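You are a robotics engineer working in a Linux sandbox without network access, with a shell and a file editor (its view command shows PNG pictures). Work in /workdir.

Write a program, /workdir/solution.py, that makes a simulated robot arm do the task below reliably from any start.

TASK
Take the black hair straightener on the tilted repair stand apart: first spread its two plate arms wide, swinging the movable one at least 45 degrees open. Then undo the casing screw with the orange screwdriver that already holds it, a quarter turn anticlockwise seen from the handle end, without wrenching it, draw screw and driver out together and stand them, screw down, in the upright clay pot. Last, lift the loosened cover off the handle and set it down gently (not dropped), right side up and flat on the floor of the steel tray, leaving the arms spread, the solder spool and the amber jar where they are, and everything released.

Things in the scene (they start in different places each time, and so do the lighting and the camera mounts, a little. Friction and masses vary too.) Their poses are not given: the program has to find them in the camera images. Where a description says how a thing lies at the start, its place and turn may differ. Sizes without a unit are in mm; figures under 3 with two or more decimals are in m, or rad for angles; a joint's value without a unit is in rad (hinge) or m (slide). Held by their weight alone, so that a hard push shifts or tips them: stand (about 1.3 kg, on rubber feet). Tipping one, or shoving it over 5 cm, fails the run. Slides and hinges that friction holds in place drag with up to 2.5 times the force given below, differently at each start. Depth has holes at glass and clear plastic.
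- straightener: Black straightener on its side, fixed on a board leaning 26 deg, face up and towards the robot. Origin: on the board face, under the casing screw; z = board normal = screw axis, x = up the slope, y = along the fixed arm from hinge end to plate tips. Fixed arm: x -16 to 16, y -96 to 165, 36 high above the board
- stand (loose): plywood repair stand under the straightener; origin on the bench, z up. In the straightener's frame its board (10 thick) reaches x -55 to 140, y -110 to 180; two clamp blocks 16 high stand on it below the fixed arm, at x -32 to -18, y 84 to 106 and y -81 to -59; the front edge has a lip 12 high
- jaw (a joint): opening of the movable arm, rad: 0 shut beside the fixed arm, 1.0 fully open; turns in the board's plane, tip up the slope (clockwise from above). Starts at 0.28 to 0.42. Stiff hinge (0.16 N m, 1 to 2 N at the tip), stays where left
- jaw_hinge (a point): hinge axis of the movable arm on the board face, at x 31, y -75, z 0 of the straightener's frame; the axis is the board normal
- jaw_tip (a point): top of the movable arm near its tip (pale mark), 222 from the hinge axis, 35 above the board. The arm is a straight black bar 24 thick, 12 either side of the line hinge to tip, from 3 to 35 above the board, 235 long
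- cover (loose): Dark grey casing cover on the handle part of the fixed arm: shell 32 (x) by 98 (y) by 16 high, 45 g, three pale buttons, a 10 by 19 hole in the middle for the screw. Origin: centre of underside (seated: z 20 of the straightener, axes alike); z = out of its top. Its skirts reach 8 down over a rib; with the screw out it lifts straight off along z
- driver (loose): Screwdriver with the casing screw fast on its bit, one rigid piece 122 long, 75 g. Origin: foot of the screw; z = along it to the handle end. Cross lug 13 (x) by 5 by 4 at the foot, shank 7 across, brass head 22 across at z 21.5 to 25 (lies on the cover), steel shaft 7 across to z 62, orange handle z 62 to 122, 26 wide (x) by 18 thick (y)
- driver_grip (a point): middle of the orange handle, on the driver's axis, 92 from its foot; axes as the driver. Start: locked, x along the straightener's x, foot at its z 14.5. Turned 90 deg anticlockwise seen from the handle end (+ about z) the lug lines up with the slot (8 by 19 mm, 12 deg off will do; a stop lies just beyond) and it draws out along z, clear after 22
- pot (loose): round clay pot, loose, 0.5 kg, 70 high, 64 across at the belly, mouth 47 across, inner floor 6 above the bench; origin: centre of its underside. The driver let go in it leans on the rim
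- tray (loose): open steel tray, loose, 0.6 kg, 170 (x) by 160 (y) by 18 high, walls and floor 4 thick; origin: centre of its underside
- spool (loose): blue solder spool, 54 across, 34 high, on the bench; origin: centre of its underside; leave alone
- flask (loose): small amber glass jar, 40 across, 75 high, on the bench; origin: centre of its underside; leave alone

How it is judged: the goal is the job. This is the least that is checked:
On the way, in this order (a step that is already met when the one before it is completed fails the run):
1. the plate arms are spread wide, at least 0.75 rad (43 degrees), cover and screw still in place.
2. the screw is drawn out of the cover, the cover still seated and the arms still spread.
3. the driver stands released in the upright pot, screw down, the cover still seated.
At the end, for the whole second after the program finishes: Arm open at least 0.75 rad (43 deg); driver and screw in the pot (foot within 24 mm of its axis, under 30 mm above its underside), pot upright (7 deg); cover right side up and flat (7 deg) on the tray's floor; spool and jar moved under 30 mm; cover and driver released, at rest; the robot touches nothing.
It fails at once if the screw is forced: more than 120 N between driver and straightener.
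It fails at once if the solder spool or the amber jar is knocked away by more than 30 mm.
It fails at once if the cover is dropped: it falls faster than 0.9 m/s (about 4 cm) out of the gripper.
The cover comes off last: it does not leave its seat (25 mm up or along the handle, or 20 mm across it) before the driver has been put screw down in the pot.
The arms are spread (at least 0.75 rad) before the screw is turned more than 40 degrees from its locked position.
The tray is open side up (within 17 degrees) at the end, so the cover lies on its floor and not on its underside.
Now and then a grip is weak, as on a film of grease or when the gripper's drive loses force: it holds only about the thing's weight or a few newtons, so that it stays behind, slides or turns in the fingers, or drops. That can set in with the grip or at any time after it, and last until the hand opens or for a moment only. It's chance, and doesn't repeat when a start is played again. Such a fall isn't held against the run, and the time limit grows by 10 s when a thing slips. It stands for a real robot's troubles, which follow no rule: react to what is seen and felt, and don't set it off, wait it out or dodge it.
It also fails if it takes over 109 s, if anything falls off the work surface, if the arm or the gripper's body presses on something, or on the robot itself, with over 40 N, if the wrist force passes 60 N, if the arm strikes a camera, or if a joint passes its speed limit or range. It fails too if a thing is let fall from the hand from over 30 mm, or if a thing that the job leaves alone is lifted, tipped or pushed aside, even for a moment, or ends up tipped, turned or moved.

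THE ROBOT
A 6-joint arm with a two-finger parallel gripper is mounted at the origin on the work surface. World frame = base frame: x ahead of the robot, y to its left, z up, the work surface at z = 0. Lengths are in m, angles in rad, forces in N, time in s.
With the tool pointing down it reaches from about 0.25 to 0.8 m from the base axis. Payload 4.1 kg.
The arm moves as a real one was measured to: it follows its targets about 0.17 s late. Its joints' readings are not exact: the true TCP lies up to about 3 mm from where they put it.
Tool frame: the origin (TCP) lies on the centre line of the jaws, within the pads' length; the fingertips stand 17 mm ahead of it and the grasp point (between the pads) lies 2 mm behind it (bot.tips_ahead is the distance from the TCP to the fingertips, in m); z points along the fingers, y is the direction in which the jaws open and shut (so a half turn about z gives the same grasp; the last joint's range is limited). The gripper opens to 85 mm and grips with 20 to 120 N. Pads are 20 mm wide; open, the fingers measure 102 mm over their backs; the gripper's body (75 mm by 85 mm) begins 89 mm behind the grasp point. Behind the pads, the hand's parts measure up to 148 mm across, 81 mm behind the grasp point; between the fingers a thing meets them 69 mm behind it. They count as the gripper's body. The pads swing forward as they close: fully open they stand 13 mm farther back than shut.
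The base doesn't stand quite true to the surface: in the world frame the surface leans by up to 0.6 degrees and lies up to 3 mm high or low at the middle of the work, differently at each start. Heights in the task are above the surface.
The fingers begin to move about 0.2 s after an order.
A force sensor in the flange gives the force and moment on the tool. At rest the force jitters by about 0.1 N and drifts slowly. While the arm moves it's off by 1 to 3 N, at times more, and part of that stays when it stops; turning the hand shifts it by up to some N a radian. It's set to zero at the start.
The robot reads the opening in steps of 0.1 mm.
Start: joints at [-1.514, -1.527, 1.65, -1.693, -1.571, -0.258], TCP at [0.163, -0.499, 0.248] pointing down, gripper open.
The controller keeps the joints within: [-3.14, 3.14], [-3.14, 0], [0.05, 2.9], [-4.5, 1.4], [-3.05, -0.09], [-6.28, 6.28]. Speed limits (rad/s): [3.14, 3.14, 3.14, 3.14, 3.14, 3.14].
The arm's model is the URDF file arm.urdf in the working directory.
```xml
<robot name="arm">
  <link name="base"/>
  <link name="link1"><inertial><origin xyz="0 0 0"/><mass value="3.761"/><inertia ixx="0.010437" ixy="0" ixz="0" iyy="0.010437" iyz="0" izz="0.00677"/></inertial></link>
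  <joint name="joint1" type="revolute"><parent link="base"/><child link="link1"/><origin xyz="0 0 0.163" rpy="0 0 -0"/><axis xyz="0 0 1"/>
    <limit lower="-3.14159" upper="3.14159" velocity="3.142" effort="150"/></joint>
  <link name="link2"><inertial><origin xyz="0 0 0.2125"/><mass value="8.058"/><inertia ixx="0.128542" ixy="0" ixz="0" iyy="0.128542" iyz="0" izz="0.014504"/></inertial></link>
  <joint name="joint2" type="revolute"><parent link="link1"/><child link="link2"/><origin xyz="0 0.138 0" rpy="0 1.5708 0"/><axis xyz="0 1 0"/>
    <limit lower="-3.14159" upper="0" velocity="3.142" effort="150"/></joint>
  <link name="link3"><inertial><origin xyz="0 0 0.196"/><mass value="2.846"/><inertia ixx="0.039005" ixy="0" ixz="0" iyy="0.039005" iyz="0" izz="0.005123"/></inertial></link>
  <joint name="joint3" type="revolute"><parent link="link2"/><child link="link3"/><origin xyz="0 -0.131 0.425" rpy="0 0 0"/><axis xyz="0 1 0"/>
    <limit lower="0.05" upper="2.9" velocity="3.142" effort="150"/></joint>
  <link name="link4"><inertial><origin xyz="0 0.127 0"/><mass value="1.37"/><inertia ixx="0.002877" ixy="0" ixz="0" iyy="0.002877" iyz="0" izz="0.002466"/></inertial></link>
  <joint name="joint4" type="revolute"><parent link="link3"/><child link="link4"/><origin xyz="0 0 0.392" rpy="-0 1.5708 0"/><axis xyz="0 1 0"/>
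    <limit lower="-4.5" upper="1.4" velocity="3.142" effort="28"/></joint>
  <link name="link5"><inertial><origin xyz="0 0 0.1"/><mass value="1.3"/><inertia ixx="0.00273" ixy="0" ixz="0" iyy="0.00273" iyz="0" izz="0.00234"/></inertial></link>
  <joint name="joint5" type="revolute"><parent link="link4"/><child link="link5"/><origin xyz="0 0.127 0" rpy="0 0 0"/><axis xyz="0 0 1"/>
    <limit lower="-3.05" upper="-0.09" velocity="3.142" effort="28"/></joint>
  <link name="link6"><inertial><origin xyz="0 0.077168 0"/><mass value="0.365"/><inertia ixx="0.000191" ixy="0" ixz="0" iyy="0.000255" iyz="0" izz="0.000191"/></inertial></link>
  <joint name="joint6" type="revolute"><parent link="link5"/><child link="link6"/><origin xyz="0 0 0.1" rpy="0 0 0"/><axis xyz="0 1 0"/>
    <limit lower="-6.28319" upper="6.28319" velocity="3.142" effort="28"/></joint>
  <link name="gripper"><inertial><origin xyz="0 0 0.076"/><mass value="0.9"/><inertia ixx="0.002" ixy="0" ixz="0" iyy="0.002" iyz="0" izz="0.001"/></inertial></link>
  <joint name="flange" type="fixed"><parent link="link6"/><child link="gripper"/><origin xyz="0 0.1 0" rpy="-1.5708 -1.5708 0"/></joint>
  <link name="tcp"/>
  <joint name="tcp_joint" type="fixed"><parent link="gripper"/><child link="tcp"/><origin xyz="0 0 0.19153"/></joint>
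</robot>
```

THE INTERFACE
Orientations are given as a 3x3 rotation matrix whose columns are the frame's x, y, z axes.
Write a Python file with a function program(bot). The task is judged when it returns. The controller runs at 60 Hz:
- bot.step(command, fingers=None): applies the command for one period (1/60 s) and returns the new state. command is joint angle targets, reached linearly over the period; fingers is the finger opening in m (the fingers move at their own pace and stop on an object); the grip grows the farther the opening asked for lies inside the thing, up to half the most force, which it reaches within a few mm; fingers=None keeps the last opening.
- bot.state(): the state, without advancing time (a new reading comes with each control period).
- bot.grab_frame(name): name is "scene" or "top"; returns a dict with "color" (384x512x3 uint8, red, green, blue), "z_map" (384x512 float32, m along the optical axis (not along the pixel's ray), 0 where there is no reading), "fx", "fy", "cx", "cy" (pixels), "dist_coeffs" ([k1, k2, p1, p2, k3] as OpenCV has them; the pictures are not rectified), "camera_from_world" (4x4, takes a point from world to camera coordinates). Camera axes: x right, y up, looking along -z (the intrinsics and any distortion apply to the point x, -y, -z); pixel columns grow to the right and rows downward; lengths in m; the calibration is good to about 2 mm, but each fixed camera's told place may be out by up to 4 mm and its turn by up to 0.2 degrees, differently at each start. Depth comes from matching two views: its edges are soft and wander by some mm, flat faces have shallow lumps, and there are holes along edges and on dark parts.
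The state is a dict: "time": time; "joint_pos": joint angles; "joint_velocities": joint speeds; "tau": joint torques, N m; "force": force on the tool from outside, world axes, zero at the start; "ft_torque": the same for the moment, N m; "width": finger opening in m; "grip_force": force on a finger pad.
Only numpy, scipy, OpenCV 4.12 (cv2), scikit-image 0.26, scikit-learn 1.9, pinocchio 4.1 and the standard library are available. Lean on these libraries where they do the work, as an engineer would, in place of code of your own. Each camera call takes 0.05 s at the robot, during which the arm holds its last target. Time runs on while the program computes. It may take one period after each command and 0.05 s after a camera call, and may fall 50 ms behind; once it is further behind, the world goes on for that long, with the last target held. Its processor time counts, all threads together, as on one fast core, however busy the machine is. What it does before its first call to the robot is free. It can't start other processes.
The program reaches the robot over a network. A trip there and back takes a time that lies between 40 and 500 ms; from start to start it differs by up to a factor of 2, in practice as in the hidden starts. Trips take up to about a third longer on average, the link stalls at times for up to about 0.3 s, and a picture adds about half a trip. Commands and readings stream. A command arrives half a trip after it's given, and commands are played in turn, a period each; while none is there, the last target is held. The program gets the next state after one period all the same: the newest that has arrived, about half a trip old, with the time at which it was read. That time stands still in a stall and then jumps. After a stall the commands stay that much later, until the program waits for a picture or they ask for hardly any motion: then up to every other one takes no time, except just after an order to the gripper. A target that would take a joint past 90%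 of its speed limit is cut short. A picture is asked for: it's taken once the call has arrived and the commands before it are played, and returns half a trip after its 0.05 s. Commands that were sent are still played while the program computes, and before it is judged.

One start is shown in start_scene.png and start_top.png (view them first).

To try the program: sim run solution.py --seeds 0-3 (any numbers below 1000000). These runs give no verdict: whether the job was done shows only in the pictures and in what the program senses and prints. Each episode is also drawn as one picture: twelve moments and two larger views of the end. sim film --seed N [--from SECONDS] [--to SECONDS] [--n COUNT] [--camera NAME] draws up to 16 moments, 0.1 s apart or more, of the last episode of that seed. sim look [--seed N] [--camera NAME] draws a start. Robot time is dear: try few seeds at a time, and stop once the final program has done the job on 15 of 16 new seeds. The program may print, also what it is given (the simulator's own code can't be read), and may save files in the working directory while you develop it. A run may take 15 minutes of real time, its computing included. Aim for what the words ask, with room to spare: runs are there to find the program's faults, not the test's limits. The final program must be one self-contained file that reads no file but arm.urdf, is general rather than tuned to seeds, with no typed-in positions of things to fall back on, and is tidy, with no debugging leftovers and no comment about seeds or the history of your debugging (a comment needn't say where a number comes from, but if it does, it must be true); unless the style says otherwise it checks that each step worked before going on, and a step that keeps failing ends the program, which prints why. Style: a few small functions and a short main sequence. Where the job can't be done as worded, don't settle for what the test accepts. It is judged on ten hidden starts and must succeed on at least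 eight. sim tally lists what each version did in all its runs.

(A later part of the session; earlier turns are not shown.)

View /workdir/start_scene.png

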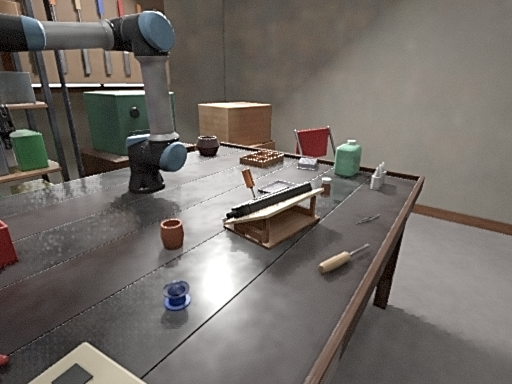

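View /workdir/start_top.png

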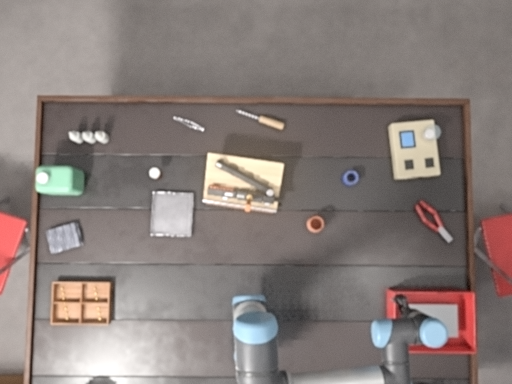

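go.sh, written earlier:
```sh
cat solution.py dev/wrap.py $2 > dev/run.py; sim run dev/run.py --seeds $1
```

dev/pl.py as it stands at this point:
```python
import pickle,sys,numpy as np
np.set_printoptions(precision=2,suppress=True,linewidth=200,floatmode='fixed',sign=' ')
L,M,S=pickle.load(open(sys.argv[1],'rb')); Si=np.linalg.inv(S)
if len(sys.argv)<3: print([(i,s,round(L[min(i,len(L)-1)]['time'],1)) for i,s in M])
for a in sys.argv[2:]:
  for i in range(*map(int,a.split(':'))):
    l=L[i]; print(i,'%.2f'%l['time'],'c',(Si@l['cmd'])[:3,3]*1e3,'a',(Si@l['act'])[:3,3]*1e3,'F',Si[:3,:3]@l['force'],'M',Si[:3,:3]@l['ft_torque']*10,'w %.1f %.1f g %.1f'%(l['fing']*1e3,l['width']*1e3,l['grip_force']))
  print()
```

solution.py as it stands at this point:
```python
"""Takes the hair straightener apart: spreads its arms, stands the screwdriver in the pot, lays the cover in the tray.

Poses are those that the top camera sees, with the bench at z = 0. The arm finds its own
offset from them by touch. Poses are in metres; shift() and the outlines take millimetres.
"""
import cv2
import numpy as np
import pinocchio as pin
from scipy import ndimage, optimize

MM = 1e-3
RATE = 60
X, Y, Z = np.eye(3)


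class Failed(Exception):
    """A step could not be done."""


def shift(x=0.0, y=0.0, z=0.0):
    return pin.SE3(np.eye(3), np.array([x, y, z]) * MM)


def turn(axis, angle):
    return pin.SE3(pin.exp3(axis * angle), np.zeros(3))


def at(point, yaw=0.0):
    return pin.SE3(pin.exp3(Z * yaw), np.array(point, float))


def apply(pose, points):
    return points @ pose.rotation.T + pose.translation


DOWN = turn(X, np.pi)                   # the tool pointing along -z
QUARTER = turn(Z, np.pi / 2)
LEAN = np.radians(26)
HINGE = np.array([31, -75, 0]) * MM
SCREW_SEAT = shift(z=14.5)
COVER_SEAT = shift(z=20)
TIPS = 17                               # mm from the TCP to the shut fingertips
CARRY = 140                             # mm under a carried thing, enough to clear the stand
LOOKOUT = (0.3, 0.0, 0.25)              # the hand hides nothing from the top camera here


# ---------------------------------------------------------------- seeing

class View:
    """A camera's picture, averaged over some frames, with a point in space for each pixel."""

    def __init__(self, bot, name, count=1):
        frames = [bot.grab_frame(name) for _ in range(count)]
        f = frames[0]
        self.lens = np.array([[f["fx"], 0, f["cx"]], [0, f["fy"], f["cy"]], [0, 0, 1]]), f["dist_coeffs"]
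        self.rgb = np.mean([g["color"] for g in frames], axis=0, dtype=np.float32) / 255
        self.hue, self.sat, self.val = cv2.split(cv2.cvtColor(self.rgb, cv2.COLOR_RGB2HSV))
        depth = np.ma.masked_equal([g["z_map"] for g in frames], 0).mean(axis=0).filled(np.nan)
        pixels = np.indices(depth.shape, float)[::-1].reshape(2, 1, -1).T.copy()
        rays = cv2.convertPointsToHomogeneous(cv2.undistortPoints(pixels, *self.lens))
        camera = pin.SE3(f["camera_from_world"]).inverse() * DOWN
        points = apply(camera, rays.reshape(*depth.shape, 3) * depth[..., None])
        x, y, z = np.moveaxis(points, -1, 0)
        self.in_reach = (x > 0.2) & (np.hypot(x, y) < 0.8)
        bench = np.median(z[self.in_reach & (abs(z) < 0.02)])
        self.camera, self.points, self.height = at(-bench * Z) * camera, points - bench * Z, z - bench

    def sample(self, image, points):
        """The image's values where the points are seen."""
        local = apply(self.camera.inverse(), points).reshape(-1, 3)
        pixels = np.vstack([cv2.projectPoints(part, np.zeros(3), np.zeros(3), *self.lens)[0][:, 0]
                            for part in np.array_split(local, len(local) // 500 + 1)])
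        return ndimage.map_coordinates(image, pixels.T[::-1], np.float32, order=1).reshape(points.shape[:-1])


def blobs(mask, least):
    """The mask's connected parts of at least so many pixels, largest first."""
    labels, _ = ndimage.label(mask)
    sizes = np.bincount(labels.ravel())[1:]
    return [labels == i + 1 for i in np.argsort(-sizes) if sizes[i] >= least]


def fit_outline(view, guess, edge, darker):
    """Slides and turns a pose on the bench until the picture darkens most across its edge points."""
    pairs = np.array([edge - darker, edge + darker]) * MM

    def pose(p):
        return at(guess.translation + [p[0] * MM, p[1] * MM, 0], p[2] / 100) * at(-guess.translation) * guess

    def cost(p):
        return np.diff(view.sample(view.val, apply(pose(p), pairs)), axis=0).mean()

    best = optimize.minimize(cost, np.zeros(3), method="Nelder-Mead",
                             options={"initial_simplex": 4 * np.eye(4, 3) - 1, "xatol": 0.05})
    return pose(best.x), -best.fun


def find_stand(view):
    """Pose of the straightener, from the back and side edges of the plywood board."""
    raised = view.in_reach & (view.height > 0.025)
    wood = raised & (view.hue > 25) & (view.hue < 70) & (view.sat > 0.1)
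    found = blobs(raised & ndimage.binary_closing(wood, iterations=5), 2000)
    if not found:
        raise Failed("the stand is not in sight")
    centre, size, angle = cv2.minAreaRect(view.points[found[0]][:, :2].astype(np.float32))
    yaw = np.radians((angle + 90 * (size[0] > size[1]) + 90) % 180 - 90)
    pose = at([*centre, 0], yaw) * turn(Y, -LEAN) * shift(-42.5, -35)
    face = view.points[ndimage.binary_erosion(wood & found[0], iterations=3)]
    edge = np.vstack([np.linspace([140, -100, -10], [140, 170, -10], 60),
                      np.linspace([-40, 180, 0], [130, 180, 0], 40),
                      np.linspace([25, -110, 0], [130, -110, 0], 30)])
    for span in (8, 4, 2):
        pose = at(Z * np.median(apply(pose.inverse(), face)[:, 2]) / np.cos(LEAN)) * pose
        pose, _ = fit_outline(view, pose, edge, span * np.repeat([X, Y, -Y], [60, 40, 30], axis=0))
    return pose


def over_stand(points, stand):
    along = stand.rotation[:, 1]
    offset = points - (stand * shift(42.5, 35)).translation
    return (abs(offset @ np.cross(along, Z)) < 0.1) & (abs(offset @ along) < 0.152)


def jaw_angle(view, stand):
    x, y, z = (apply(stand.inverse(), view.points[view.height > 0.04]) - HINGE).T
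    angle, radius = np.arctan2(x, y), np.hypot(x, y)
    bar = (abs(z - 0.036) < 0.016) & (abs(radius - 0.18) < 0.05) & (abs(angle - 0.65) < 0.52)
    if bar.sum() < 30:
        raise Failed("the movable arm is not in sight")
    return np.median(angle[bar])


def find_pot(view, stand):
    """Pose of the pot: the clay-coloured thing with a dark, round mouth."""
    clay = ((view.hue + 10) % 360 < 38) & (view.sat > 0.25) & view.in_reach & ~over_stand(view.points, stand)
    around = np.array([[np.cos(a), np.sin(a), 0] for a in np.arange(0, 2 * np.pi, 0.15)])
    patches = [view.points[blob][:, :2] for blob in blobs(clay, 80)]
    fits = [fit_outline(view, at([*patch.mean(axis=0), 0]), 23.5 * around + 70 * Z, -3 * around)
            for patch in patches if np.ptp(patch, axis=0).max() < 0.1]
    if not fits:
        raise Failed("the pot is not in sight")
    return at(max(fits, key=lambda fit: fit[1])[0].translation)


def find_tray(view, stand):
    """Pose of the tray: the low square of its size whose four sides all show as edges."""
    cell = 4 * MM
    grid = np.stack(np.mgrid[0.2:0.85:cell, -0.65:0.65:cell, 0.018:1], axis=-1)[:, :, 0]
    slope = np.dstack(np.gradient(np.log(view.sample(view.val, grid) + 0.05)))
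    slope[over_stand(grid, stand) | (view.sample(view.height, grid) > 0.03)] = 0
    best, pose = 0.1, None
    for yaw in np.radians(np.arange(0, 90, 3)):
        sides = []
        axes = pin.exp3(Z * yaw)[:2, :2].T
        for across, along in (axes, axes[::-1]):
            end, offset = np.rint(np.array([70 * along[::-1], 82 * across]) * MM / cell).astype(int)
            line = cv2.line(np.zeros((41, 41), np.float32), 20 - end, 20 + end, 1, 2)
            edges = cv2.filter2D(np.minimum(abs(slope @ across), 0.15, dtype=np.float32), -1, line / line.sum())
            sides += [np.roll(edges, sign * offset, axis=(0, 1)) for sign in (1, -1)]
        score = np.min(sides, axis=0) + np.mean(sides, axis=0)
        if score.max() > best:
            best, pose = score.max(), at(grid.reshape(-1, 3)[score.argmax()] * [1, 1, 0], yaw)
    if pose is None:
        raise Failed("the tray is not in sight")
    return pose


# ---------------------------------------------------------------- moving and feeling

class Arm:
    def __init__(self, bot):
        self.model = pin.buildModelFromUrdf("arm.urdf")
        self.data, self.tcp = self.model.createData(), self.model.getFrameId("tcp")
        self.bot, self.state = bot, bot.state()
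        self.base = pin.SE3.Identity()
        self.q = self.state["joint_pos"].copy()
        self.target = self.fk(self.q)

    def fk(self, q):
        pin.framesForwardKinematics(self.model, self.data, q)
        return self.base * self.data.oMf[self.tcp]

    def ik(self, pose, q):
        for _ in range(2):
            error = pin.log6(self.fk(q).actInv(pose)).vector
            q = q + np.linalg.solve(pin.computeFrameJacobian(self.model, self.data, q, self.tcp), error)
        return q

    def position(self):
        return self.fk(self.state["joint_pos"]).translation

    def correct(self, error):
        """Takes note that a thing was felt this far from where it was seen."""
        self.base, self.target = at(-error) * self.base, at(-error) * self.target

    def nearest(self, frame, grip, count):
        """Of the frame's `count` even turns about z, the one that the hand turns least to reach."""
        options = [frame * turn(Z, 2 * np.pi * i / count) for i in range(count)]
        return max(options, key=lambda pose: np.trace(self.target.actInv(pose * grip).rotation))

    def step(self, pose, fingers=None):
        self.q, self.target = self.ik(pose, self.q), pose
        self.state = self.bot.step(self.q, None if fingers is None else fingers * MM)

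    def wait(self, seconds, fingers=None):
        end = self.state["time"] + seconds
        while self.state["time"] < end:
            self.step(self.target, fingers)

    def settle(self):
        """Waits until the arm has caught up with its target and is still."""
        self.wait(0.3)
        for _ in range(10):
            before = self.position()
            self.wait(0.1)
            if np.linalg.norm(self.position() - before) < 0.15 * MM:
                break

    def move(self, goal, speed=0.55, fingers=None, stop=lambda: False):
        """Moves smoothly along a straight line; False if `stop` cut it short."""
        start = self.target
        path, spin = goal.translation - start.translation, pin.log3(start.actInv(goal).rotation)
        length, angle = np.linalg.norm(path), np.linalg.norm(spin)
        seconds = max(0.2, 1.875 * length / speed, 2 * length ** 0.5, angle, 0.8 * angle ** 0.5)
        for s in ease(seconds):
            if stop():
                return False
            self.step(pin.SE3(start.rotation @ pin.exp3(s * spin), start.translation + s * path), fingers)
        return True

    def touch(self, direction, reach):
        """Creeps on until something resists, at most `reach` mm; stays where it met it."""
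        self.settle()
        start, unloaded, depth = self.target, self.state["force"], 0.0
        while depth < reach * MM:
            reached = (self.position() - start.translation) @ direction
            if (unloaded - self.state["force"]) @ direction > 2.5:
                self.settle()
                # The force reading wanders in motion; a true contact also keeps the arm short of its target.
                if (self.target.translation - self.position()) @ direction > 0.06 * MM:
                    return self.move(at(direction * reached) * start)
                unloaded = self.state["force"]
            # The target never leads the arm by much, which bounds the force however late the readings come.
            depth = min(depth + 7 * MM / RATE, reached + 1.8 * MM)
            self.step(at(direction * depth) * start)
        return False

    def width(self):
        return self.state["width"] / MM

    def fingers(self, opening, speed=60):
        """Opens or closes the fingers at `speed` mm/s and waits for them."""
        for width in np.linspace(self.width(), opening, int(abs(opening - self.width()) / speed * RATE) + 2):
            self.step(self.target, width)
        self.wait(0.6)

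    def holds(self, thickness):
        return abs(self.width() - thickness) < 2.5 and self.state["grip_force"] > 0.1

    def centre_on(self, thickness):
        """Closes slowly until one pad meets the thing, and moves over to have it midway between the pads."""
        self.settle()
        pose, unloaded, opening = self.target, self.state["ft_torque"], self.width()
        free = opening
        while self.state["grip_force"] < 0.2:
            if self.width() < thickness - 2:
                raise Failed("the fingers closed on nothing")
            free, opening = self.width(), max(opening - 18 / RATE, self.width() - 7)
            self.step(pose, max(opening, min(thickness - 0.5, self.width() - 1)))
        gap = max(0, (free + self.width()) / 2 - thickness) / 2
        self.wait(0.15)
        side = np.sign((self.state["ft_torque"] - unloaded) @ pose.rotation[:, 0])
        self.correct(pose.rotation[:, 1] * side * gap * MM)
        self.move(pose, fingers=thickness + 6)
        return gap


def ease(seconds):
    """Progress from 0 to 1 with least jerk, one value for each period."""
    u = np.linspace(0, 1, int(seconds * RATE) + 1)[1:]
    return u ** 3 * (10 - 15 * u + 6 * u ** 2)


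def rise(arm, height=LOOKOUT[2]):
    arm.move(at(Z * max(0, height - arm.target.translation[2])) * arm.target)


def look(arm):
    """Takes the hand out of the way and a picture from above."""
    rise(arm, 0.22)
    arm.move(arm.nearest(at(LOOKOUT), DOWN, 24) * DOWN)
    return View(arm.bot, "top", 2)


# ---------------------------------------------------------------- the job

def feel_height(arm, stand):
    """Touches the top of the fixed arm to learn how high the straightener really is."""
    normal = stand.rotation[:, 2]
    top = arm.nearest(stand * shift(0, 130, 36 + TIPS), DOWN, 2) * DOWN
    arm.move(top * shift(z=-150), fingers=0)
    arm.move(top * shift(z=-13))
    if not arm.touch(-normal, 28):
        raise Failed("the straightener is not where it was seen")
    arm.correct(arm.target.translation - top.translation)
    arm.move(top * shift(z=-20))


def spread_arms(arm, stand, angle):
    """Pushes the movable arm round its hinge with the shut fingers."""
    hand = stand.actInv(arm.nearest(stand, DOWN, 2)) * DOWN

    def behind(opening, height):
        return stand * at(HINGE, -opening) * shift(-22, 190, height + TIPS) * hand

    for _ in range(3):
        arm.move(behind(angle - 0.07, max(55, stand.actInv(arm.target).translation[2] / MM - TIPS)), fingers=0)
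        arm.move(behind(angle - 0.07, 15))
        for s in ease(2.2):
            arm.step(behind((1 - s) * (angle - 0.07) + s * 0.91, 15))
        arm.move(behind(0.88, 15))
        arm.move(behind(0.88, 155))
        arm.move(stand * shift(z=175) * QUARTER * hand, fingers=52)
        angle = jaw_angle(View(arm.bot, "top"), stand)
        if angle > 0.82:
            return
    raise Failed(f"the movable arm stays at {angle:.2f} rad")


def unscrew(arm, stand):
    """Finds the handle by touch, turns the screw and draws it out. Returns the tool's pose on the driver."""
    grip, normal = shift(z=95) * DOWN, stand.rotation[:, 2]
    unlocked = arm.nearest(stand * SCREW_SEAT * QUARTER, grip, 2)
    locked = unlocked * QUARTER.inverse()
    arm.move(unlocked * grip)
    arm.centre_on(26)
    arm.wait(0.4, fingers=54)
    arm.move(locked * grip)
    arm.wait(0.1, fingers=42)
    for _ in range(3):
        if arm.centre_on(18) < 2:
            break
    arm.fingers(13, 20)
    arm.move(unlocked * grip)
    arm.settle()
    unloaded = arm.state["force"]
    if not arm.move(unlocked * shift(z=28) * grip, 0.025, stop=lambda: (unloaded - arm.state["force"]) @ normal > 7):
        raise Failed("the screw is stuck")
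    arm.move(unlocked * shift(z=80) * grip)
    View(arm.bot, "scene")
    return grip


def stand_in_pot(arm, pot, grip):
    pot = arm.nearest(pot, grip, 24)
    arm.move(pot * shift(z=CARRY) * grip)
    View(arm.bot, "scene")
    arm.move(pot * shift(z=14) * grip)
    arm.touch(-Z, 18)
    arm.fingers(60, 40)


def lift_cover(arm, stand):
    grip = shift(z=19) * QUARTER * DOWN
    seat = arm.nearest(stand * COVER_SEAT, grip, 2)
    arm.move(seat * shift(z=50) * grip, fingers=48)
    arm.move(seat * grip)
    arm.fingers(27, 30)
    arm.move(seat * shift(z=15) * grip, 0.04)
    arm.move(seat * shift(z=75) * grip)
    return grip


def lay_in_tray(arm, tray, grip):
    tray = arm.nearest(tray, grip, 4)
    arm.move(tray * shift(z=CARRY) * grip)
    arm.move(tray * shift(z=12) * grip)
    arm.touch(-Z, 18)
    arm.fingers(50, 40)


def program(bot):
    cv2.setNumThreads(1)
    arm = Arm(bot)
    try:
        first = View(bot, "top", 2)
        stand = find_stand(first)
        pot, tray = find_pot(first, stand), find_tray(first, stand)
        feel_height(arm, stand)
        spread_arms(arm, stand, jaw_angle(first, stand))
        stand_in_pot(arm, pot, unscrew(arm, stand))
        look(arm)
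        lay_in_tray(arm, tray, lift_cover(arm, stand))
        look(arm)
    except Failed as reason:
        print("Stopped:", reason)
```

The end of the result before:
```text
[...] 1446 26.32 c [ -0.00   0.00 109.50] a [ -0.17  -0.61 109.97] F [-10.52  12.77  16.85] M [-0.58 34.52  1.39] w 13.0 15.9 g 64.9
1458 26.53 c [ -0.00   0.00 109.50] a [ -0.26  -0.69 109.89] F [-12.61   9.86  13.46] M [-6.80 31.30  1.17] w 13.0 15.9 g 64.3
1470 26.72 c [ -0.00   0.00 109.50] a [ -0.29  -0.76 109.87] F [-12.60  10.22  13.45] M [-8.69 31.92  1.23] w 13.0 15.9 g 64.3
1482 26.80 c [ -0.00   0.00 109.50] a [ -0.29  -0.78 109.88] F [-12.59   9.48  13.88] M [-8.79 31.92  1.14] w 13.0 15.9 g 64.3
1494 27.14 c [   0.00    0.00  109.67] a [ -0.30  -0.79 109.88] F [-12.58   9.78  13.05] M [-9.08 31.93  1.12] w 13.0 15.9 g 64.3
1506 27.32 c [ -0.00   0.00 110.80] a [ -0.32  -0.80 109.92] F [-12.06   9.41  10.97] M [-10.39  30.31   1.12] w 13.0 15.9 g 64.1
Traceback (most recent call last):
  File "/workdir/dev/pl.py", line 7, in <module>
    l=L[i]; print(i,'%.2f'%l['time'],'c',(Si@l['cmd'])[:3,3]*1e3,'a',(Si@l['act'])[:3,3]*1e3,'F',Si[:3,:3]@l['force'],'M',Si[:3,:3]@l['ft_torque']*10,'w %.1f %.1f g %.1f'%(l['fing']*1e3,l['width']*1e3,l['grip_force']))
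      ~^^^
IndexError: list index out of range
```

```bash
cd /workdir; python3 - <<'E'
s=open('solution.py').read()
a=s.index("    def holds("); b=s.index("def ease(")
s=s[:a]+'''    def holds(self, thickness):
        return -3.5 < self.width() - thickness < 1.5

    def centre_on(self, thickness):
        """Closes slowly until one pad meets the thing, and moves over until it is midway between the pads."""
        pose = self.target
        for _ in range(4):
            self.settle()
            unloaded, opening, free = self.state["ft_torque"], self.width(), self.width()
            while self.state["grip_force"] < 0.15:
                if self.width() < thickness - 3:
                    raise Failed("the fingers closed on nothing")
                free, opening = self.width(), max(opening - 20 / RATE, self.width() - 9)
                self.step(pose, max(opening, min(thickness - 0.3, self.width() - 0.6)))
            gap = max(0, (free + self.width()) / 2 - thickness + 0.5) / 2
            self.wait(0.15, max(opening, thickness + 4))
            side = -np.sign((self.state["ft_torque"] - unloaded) @ pose.rotation[:, 0])
            self.correct(pose.rotation[:, 1] * side * gap * MM)
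            self.move(pose)
            self.wait(0.2, thickness + 4)
            if gap < 1.5:
                return
        raise Failed("the fingers do not come to the middle of the thing")


'''+s[b:]
a=s.index("    arm.move(unlocked * grip)\n    arm.centre_on"); b=s.index("    if not arm.move(unlocked * shift(z=28)")
s=s[:a]+'''    arm.move(unlocked * grip)
    arm.centre_on(26)
    arm.wait(0.6, fingers=50)
    unloaded = arm.state["force"]
    arm.move(locked * grip)
    arm.centre_on(18)
    arm.wait(0.3, 13)
    arm.move(locked * shift(z=0.6) * grip)
    arm.wait(0.3)
    arm.move(unlocked * shift(z=0.6) * grip)
    arm.settle()
'''+s[b:]
s=s.replace("fingers=52","fingers=58")
open('solution.py','w').write(s)
E
sed -i 's/    l=L\[i\]; print/    if i>=len(L): break\n    l=L[i]; print/' dev/pl.py
sh go.sh 0-1
```

```text
seed 0: ran (55.28 s, 1.26 s of it while the program computed)
  peaks (forces smoothed over 0.04 s; joint_speed as a share of its limit): {'wrist_N': 19.69, 'joint_speed': 0.62}
  printed:
      0.0 [0-0] find_stand SE3([587.1  39.   51.1] [  0. -26. -16.])  
      0.0 [0-0] find_pot SE3([485.8 293.6   0. ] [ 0. -0.  0.])  
      0.0 [0-0] find_tray SE3([ 524. -350.    0.] [ 0. -0. 75.])  
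      7.8 [204-390] touch True  w 0.0 g 10 z 103.3
      7.8 [390-390] correct None [-0.  -0.   5.1] 
      8.0 [406-406] jaw_angle 0.382  
     14.5 [796-796] jaw_angle 0.907  
     14.5 [406-796] spread_arms None  w 58.0 g 0 z 208.4
     18.3 [996-996] correct None [-1.4  0.  -0. ] 
     23.4 [1306-1306] correct None [ 0.  -2.8  0. ] 
     25.1 [1407-1407] correct None [-0.   0.7 -0. ] 
     31.2 [796-1770] unscrew SE3([ 0.  0. 95.] [180.  -0.   0.])  w 16.0 g 61 z 221.4
     36.5 [1869-2026] touch True  w 16.0 g 63 z 103.9
     38.2 [1770-2131] stand_in_pot None  w 60.0 g 0 z 103.9
     40.0 [2131-2242] look   w 60.0 g 0 z 250.0
     44.7 [2242-2482] lift_cover SE3([ 0.  0. 19.] [180.  -0.  90.])  w 28.2 g 55 z 153.5
     49.9 [2606-2791] touch True  w 28.2 g 56 z 23.1
     51.0 [2482-2862] lay_in_tray None  w 50.0 g 0 z 23.1
     53.3 [2862-3000] look   w 50.0 g 0 z 250.0
    tag 81000 base [ 3.9433  1.1168 -3.9856]
seed 1: ran (52.65 s, 1.28 s of it while the program computed)
  peaks (forces smoothed over 0.04 s; joint_speed as a share of its limit): {'wrist_N': 29.23, 'joint_speed': 0.66}
  printed:
      0.0 [0-0] find_stand SE3([589.8 -83.1  49.6] [  0. -26.  14.])  
      0.0 [0-0] find_pot SE3([ 523.7 -287.     0. ] [ 0. -0.  0.])  
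      0.0 [0-0] find_tray SE3([528. 334.   0.] [ 0. -0. 81.])  
      7.1 [167-364] touch True  w 0.0 g 14 z 100.0
      7.1 [364-364] correct None [ 0.  -0.   3.1] 
      7.4 [380-380] jaw_angle 0.416  
     13.9 [772-772] jaw_angle 0.834  
     13.9 [380-772] spread_arms None  w 58.0 g 0 z 206.9
     17.5 [967-967] correct None [-0.3  0.  -0. ] 
     21.6 [1214-1214] correct None [  0.  -10.3   0. ] 
     23.2 [1306-1306] correct None [-0.   0.2 -0. ] 
     28.9 [772-1649] unscrew SE3([ 0.  0. 95.] [180.  -0.   0.])  w 16.0 g 61 z 219.9
     34.0 [1742-1910] touch True  w 16.0 g 63 z 101.1
     35.7 [1649-2012] stand_in_pot None  w 60.0 g 0 z 101.1
     37.6 [2012-2127] look   w 60.0 g 0 z 250.0
     42.1 [2127-2369] lift_cover SE3([ 0.  0. 19.] [180.  -0.  90.])  w 28.2 g 55 z 152.1
     47.1 [2498-2669] touch True  w 28.2 g 57 z 23.2
     48.3 [2369-2740] lay_in_tray None  w 50.0 g 0 z 23.2
     50.5 [2740-2875] look   w 50.0 g 0 z 250.0
    tag 149281 base [-0.9152 10.159  -2.6143]
seed 0 drawn, picture: /workdir/pics/film_11_0.png
seed 1 drawn, picture: /workdir/pics/film_11_1.png
2 run
```

View /workdir/pics/film_11_1.png

```bash
cd /workdir; python3 dev/pl.py data/log_149281.pkl 1300:1650:10 1820:2012:10 2250:2370:8 2600:2700:8| cut -c1-170; cat > dev/fr.py <<'E'
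import pickle,sys,cv2,numpy as np
rows=[]
for t in sys.argv[1:]:
    F=pickle.load(open(f'data/fr_{t}.pkl','rb')); seen=set()
    for i,n,f,T in F:
        if (i,n) in seen: continue
        seen.add((i,n))
        c=f['color'][130:270,120:390] if n=='top' else f['color'][120:260,120:390]
        rows.append(cv2.resize(c[...,::-1],None,fx=3,fy=3,interpolation=cv2.INTER_CUBIC))
if len(rows)%2: rows.append(rows[0]*0)
cv2.imwrite('pics/a.png',np.vstack([np.hstack(rows[i:i+2]) for i in range(0,len(rows),2)]))
E
python3 dev/fr.py 81000
```

View /workdir/pics/a.png

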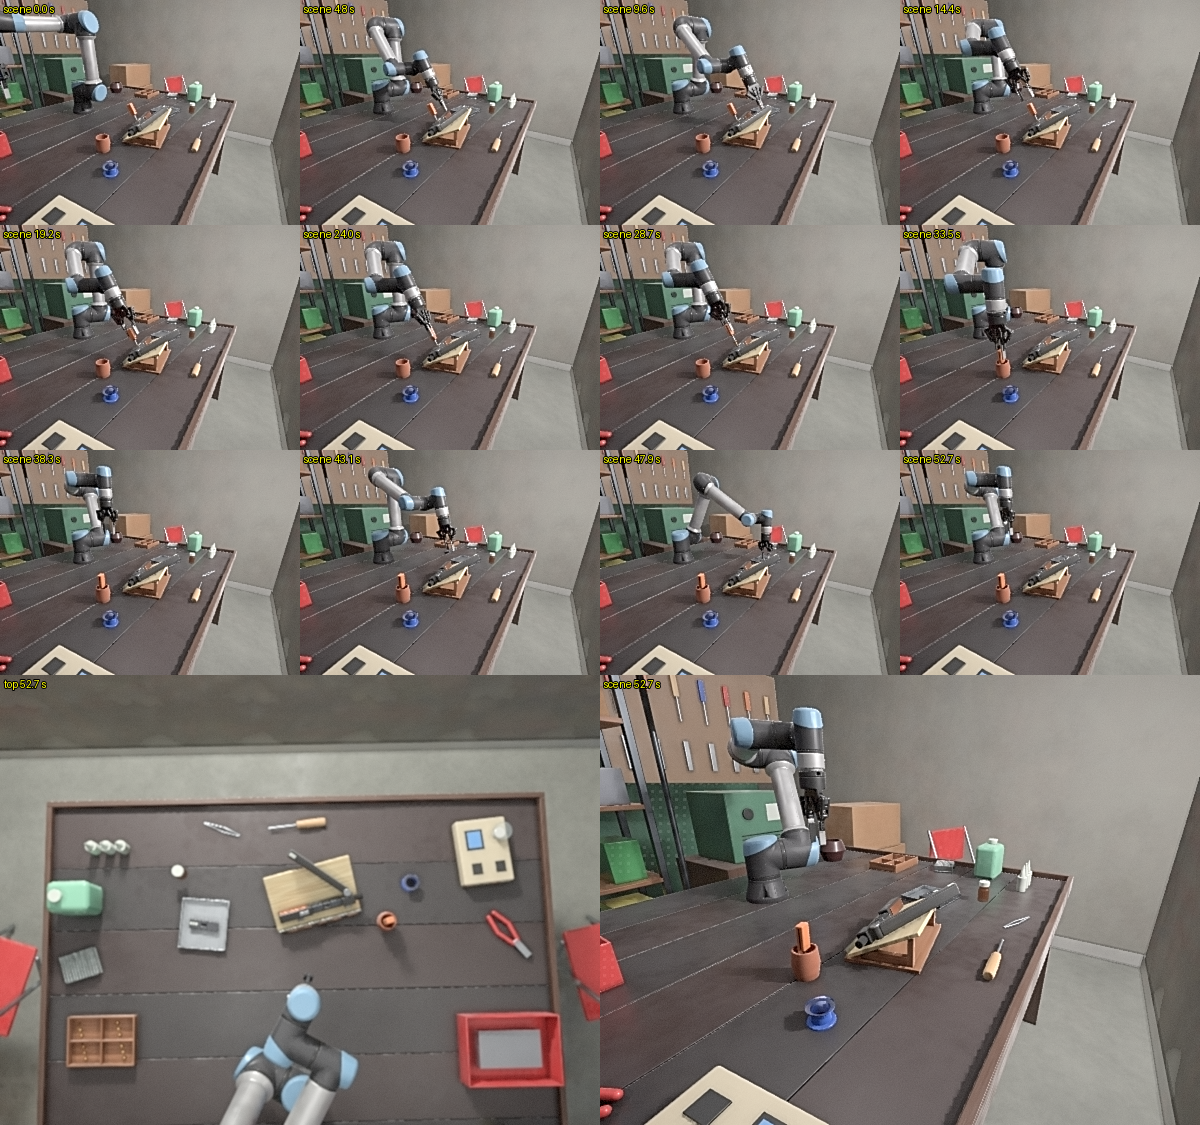

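```text
1300 23.08 c [ -0.00   0.00 109.50] a [  0.02  -0.01 109.52] F [ 2.18  9.24  2.24] M [ 0.86  7.29  1.46] w 22.0 17.8 g 5.6
1310 23.24 c [  0.00  -0.14 109.50] a [  0.02  -0.23 109.52] F [ 2.09  9.04  2.38] M [ 0.96  7.25  1.46] w 22.0 17.8 g 5.6
1320 23.42 c [ -0.00   0.00 109.50] a [  0.01  -0.21 109.50] F [ 2.28  8.99  1.89] M [ 0.47  7.05  1.41] w 22.0 21.9 g 0.0
1330 23.57 c [ -0.00   0.00 109.50] a [  0.01  -0.05 109.49] F [ 2.36  9.03  1.83] M [ 0.47  6.93  1.57] w 13.0 21.9 g 0.0
1340 23.74 c [ -0.00   0.00 109.50] a [  0.00  -0.01 109.50] F [ 2.12  8.98  1.70] M [ 0.47  7.05  1.51] w 13.0 21.9 g 0.0
1350 23.91 c [ -0.00   0.00 109.52] a [ -0.00  -0.00 109.49] F [ 2.25  9.06  1.71] M [ 0.44  7.00  1.48] w 13.0 20.6 g 0.0
1360 24.08 c [   0.00    0.00  110.10] a [  0.16  -0.11 109.71] F [ 1.57  9.73  5.97] M [ 2.87  9.57  1.50] w 13.0 16.0 g 61.3
1370 24.24 c [   0.00    0.00  110.10] a [ -0.00  -0.06 109.84] F [ 1.91  8.65  1.25] M [-0.41  7.49  1.58] w 13.0 16.0 g 60.6
1380 24.41 c [   0.00    0.00  110.10] a [ -0.09   0.05 109.94] F [ 2.15  8.82 -1.09] M [-0.67  6.15  1.53] w 13.0 16.0 g 60.4
1390 24.57 c [   0.00    0.00  110.10] a [ -0.10   0.05 109.96] F [ 2.14  8.57 -1.29] M [-0.85  5.88  1.51] w 13.0 16.0 g 60.4
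1400 24.75 c [   0.00    0.00  110.10] a [ -0.11   0.07 109.96] F [ 2.45  8.99 -2.12] M [-0.63  5.88  1.55] w 13.0 16.0 g 60.4
1410 24.92 c [   0.00    0.00  110.10] a [ -0.11   0.11 109.95] F [ 1.90  9.73 -1.53] M [ 0.76  5.99  1.57] w 13.0 16.0 g 60.4
1420 25.08 c [   0.00    0.00  110.10] a [ -0.11   0.11 109.96] F [ 3.07 10.26 -0.84] M [ 0.84  6.14  1.61] w 13.0 16.0 g 60.4
1430 25.25 c [   0.00    0.00  110.10] a [ -0.12   0.12 109.96] F [ 0.92 11.17 -0.66] M [ 1.07  6.32  1.76] w 13.0 16.0 g 60.4
1440 25.41 c [   0.00    0.00  110.10] a [ -0.11   0.11 109.96] F [-0.06 11.88 -0.37] M [ 1.15  6.80  1.88] w 13.0 16.0 g 60.4
1450 25.56 c [   0.00    0.00  110.10] a [ -0.10   0.09 109.98] F [-2.58 12.87 -0.78] M [ 1.33  7.40  1.95] w 13.0 16.0 g 60.4
1460 25.74 c [   0.00    0.00  110.10] a [ -0.10   0.06 110.01] F [-5.07 12.27 -0.07] M [ 1.16  8.22  1.83] w 13.0 16.0 g 60.6
1470 25.91 c [   0.00    0.00  110.10] a [ -0.09   0.04 110.03] F [-5.35 13.41  0.21] M [ 0.99  8.57  1.73] w 13.0 16.0 g 60.6
1480 26.08 c [   0.00    0.00  110.10] a [ -0.10   0.04 110.03] F [-5.93 12.63  0.63] M [ 0.97  8.66  1.67] w 13.0 16.0 g 60.7
1490 26.24 c [   0.00    0.00  110.10] a [ -0.08   0.03 110.04] F [-6.34 12.92  0.24] M [ 0.98  8.71  1.62] w 13.0 16.0 g 60.7
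1500 26.41 c [ -0.00   0.00 110.10] a [ -0.10   0.03 110.03] F [-6.72 12.73  0.51] M [ 0.97  8.74  1.57] w 13.0 16.0 g 60.7
1510 26.57 c [  0.00  -0.00 110.32] a [ -0.08   0.02 110.04] F [-6.56 12.82  0.41] M [ 0.86  8.80  1.55] w 13.0 16.0 g 60.7
1520 26.73 c [   0.00    0.00  111.28] a [ -0.09   0.03 110.07] F [-6.68 12.67  0.53] M [ 0.94  8.76  1.55] w 13.0 16.0 g 60.7
1530 26.80 c [  0.00  -0.00 113.24] a [ -0.09   0.03 110.18] F [-6.81 12.42  0.93] M [ 0.94  8.68  1.58] w 13.0 16.0 g 60.7
1540 27.07 c [ -0.00   0.00 116.18] a [ -0.09   0.03 111.21] F [-6.62 12.89  0.30] M [ 0.92  8.80  1.57] w 13.0 16.0 g 60.6
1550 27.24 c [  0.00  -0.00 119.89] a [ -0.10   0.04 112.46] F [-6.64 12.93  0.52] M [ 0.92  8.88  1.61] w 13.0 16.0 g 60.6
1560 27.42 c [  0.00  -0.00 124.01] a [ -0.11   0.04 115.10] F [-6.56 12.75  0.42] M [ 0.98  8.80  1.64] w 13.0 16.0 g 60.6
1570 27.57 c [   0.00    0.00  128.10] a [ -0.10   0.03 118.33] F [-6.48 12.78  0.51] M [ 0.85  8.79  1.72] w 13.0 16.0 g 60.6
1580 27.74 c [  0.00  -0.00 131.75] a [ -0.09   0.03 122.28] F [-6.95 12.65  1.04] M [ 0.98  8.86  1.60] w 13.0 16.0 g 60.6
1590 27.90 c [   0.00    0.00  134.60] a [ -0.07   0.03 126.17] F [-6.79 12.48 -0.13] M [ 0.80  8.88  1.61] w 13.0 16.0 g 60.6
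1600 28.06 c [ -0.00   0.00 136.46] a [ -0.07   0.03 129.82] F [-6.68 12.45  0.29] M [ 0.82  8.77  1.61] w 13.0 16.0 g 60.6
1610 28.24 c [   0.00    0.00  137.33] a [ -0.06   0.03 133.35] F [-6.38 12.33  0.24] M [ 0.73  8.85  1.48] w 13.0 16.0 g 60.6
1620 28.40 c [   0.00    0.00  137.50] a [ -0.08   0.02 135.51] F [-6.51 11.96  0.18] M [ 0.88  8.92  1.46] w 13.0 16.0 g 60.6
1630 28.57 c [   0.00    0.00  148.41] a [ -0.07   0.03 136.87] F [-6.70 12.20  0.56] M [ 0.85  8.82  1.65] w 13.0 16.0 g 60.6
1640 28.75 c [   0.00    0.00  181.27] a [ -0.20   0.09 138.51] F [-6.82 12.25 -0.10] M [ 0.85  8.81  1.63] w 13.0 16.0 g 60.6

1820 32.48 c [ -78.35 -181.54   99.50] a [ -77.64 -181.49  101.03] F [-4.54 12.83  2.05] M [ 1.41  0.19  0.82] w 13.0 16.0 g 60.7
1830 32.66 c [ -78.80 -181.54   98.59] a [ -78.09 -181.50  100.13] F [-4.28 12.37  2.06] M [ 1.28  0.24  0.79] w 13.0 16.0 g 60.7
1840 32.81 c [ -79.24 -181.54   97.69] a [ -78.50 -181.50   99.28] F [-4.10 12.83  1.80] M [ 1.38  0.21  0.88] w 13.0 16.0 g 60.7
1850 32.98 c [ -79.68 -181.54   96.79] a [ -78.94 -181.51   98.37] F [-4.24 12.61  2.41] M [ 1.30  0.15  0.80] w 13.0 16.0 g 60.7
1860 33.15 c [ -80.11 -181.54   95.89] a [ -79.39 -181.51   97.44] F [-4.54 12.59  2.13] M [ 1.29  0.25  0.85] w 13.0 16.0 g 60.7
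1870 33.33 c [ -80.56 -181.54   94.97] a [ -79.84 -181.49   96.50] F [-3.99 12.32  2.41] M [ 1.41  0.18  0.85] w 13.0 16.0 g 60.7
1880 33.49 c [ -80.70 -181.54   94.69] a [ -79.89 -181.80   96.07] F [-1.29 14.18 12.17] M [ 6.30  6.02 -1.46] w 13.0 16.0 g 61.9
1890 33.65 c [ -80.70 -181.54   94.69] a [ -79.85 -182.02   95.88] F [  0.64  15.30  18.56] M [10.21 10.28 -3.56] w 13.0 16.0 g 62.7
1900 33.82 c [ -80.62 -181.54   94.85] a [ -79.85 -182.06   95.83] F [  1.05  15.49  19.32] M [11.09 11.14 -3.99] w 13.0 16.0 g 62.8
1910 33.98 c [ -79.93 -181.54   96.28] a [ -79.84 -182.06   95.84] F [  0.79  15.55  19.21] M [11.19 11.07 -4.08] w 16.0 16.0 g 62.8
1920 34.15 c [ -79.93 -181.54   96.28] a [ -79.87 -181.72   96.16] F [-2.83 13.92  7.28] M [ 5.67  4.31 -1.26] w 22.7 16.0 g 61.4
1930 34.32 c [ -79.93 -181.54   96.28] a [ -79.89 -181.56   96.28] F [-4.27 12.07  1.97] M [ 0.89  0.18  0.97] w 29.3 16.6 g 43.7
1940 34.48 c [ -79.93 -181.54   96.28] a [ -79.93 -181.53   96.26] F [-4.01 12.41  2.64] M [ 1.38  0.20  0.81] w 36.0 22.4 g 0.0
1950 34.65 c [ -79.93 -181.54   96.28] a [ -79.92 -181.54   96.28] F [-3.88 12.22  3.03] M [ 1.29  0.25  0.86] w 42.7 29.4 g 0.0
1960 34.83 c [ -79.93 -181.54   96.28] a [ -79.94 -181.54   96.28] F [-4.08 12.21  2.39] M [ 1.26  0.21  0.81] w 49.3 36.4 g 0.0
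1970 34.99 c [ -79.93 -181.54   96.28] a [ -79.92 -181.54   96.28] F [-4.06 12.20  2.74] M [ 1.33  0.25  0.81] w 56.0 42.8 g 0.0
1980 35.15 c [ -79.93 -181.54   96.28] a [ -79.93 -181.54   96.28] F [-3.78 12.26  2.64] M [ 1.34  0.17  0.79] w 60.0 49.0 g 0.0
1990 35.33 c [ -79.93 -181.54   96.28] a [ -79.93 -181.54   96.27] F [-4.04 12.33  2.80] M [ 1.25  0.19  0.91] w 60.0 56.2 g 0.0
2000 35.48 c [ -79.93 -181.54   96.28] a [ -79.93 -181.53   96.27] F [-4.04 12.37  2.74] M [ 1.28  0.20  0.83] w 60.0 60.0 g 0.0
2010 35.65 c [ -79.93 -181.54   96.28] a [ -79.93 -181.55   96.28] F [-4.34 12.20  2.70] M [ 1.27  0.15  0.91] w 60.0 60.0 g 0.0

2250 40.12 c [  0.00   0.00  39.00] a [-0.02  0.01 39.12] F [-6.47 12.60  2.33] M [ 1.09  7.62  1.49] w 32.4 42.4 g 0.0
2258 40.27 c [  0.00   0.00  39.00] a [-0.00  0.00 39.02] F [-6.38 12.45  1.98] M [ 1.06  7.60  1.57] w 28.5 40.4 g 0.0
2266 40.39 c [  0.00   0.00  39.00] a [ 0.00 -0.01 39.01] F [-6.30 12.61  2.34] M [ 1.15  7.68  1.67] w 27.0 36.7 g 0.0
2274 40.51 c [  0.00   0.00  39.00] a [-0.01  0.00 39.00] F [-7.09 12.43  2.26] M [ 0.64  9.14  1.55] w 27.0 33.3 g 0.1
2282 40.65 c [  0.00   0.00  39.00] a [ 0.17 -0.14 39.24] F [-8.40 14.28 12.62] M [  6.16  14.86   1.51] w 27.0 29.8 g 32.6
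2290 40.80 c [  0.00   0.00  39.00] a [ 0.35 -0.24 39.47] F [-8.93 14.71 14.86] M [  7.51  16.40   1.58] w 27.0 28.2 g 55.9
2298 40.93 c [-0.00  0.00 39.00] a [ 0.33 -0.25 39.47] F [-9.00 14.63 14.71] M [  7.48  16.46   1.54] w 27.0 28.2 g 55.9
2306 41.06 c [-0.00  0.00 40.04] a [ 0.34 -0.25 39.48] F [-8.84 14.86 14.61] M [  7.57  16.37   1.59] w 27.0 28.2 g 55.9
2314 41.19 c [-0.00  0.00 43.89] a [ 0.34 -0.25 39.48] F [-8.60 14.73 14.06] M [  7.01  15.89   1.50] w 27.0 28.2 g 55.9
2322 41.33 c [-0.00  0.00 49.11] a [ 0.07 -0.10 39.77] F [-6.50 12.82  1.47] M [ 1.10  8.28  1.64] w 27.0 28.2 g 55.2
2330 41.44 c [-0.00  0.00 52.96] a [-0.09  0.03 41.72] F [-6.46 12.48  1.99] M [ 1.07  8.12  1.63] w 27.0 28.2 g 55.2
2338 41.58 c [-0.00  0.00 54.00] a [-0.07  0.03 46.00] F [-6.69 11.96  1.51] M [ 0.91  8.21  1.60] w 27.0 28.2 g 55.2
2346 41.73 c [-0.00  0.00 59.68] a [-0.00 -0.00 50.73] F [-6.53 12.84  1.52] M [ 1.01  8.16  1.55] w 27.0 28.2 g 55.2
2354 41.87 c [-0.00  0.00 85.94] a [-0.00 -0.02 53.01] F [-6.69 11.89  1.07] M [ 0.95  8.21  1.61] w 27.0 28.2 g 55.2
2362 41.98 c [ -0.00   0.00 110.20] a [-0.21  0.10 55.89] F [-5.97 12.88 -0.40] M [ 0.91  8.25  1.53] w 27.0 28.2 g 55.2

2600 45.97 c [ 26.95 419.54 -40.87] a [ 27.65 419.54 -39.38] F [-1.61 12.97  1.21] M [ 1.51 -0.01  1.10] w 27.0 28.2 g 55.2
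2608 46.09 c [ 26.56 419.54 -41.66] a [ 27.29 419.53 -40.08] F [-2.22 13.52  1.16] M [ 1.55  0.13  1.09] w 27.0 28.2 g 55.2
2616 46.23 c [ 26.21 419.54 -42.38] a [ 26.94 419.53 -40.86] F [-1.82 12.91  1.14] M [ 1.47  0.11  1.05] w 27.0 28.2 g 55.2
2624 46.36 c [ 25.88 419.54 -43.06] a [ 26.60 419.54 -41.51] F [-1.64 12.74  1.04] M [ 1.49  0.08  1.09] w 27.0 28.2 g 55.2
2632 46.48 c [ 25.57 419.54 -43.70] a [ 26.29 419.54 -42.20] F [-0.47 12.71  6.79] M [ 0.95  4.94  1.49] w 27.0 28.2 g 55.7
2640 46.62 c [ 25.57 419.54 -43.70] a [ 26.56 419.57 -42.49] F [  1.09  11.78  13.73] M [  0.28  10.49   1.66] w 27.0 28.2 g 56.2
2648 46.77 c [ 25.57 419.54 -43.70] a [ 26.79 419.59 -42.69] F [  2.57  11.67  18.81] M [-0.23 14.92  1.94] w 27.0 28.2 g 56.7
2656 46.90 c [ 25.57 419.54 -43.70] a [ 26.83 419.60 -42.71] F [  2.70  11.69  20.02] M [-0.67 17.16  2.23] w 27.0 28.2 g 56.8
2664 47.02 c [ 26.14 419.54 -42.52] a [ 26.81 419.60 -42.73] F [  2.50  11.43  20.73] M [-0.78 17.57  2.12] w 27.0 28.2 g 56.8
2672 47.15 c [ 26.29 419.54 -42.21] a [ 26.82 419.60 -42.67] F [  2.28  11.76  16.84] M [-0.12 13.07  1.89] w 30.1 28.2 g 56.6
2680 47.30 c [ 26.29 419.54 -42.21] a [ 26.66 419.58 -42.38] F [-0.28 12.68  2.97] M [ 1.77 -1.60  0.84] w 35.4 28.2 g 55.5
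2688 47.42 c [ 26.29 419.54 -42.21] a [ 26.46 419.56 -42.24] F [-0.95 12.42  2.02] M [ 1.63 -0.76  0.89] w 40.7 28.2 g 55.3
2696 47.55 c [ 26.29 419.54 -42.21] a [ 26.26 419.54 -42.25] F [-1.60 12.56  1.42] M [ 1.53  0.10  1.03] w 46.0 32.4 g 0.0
```

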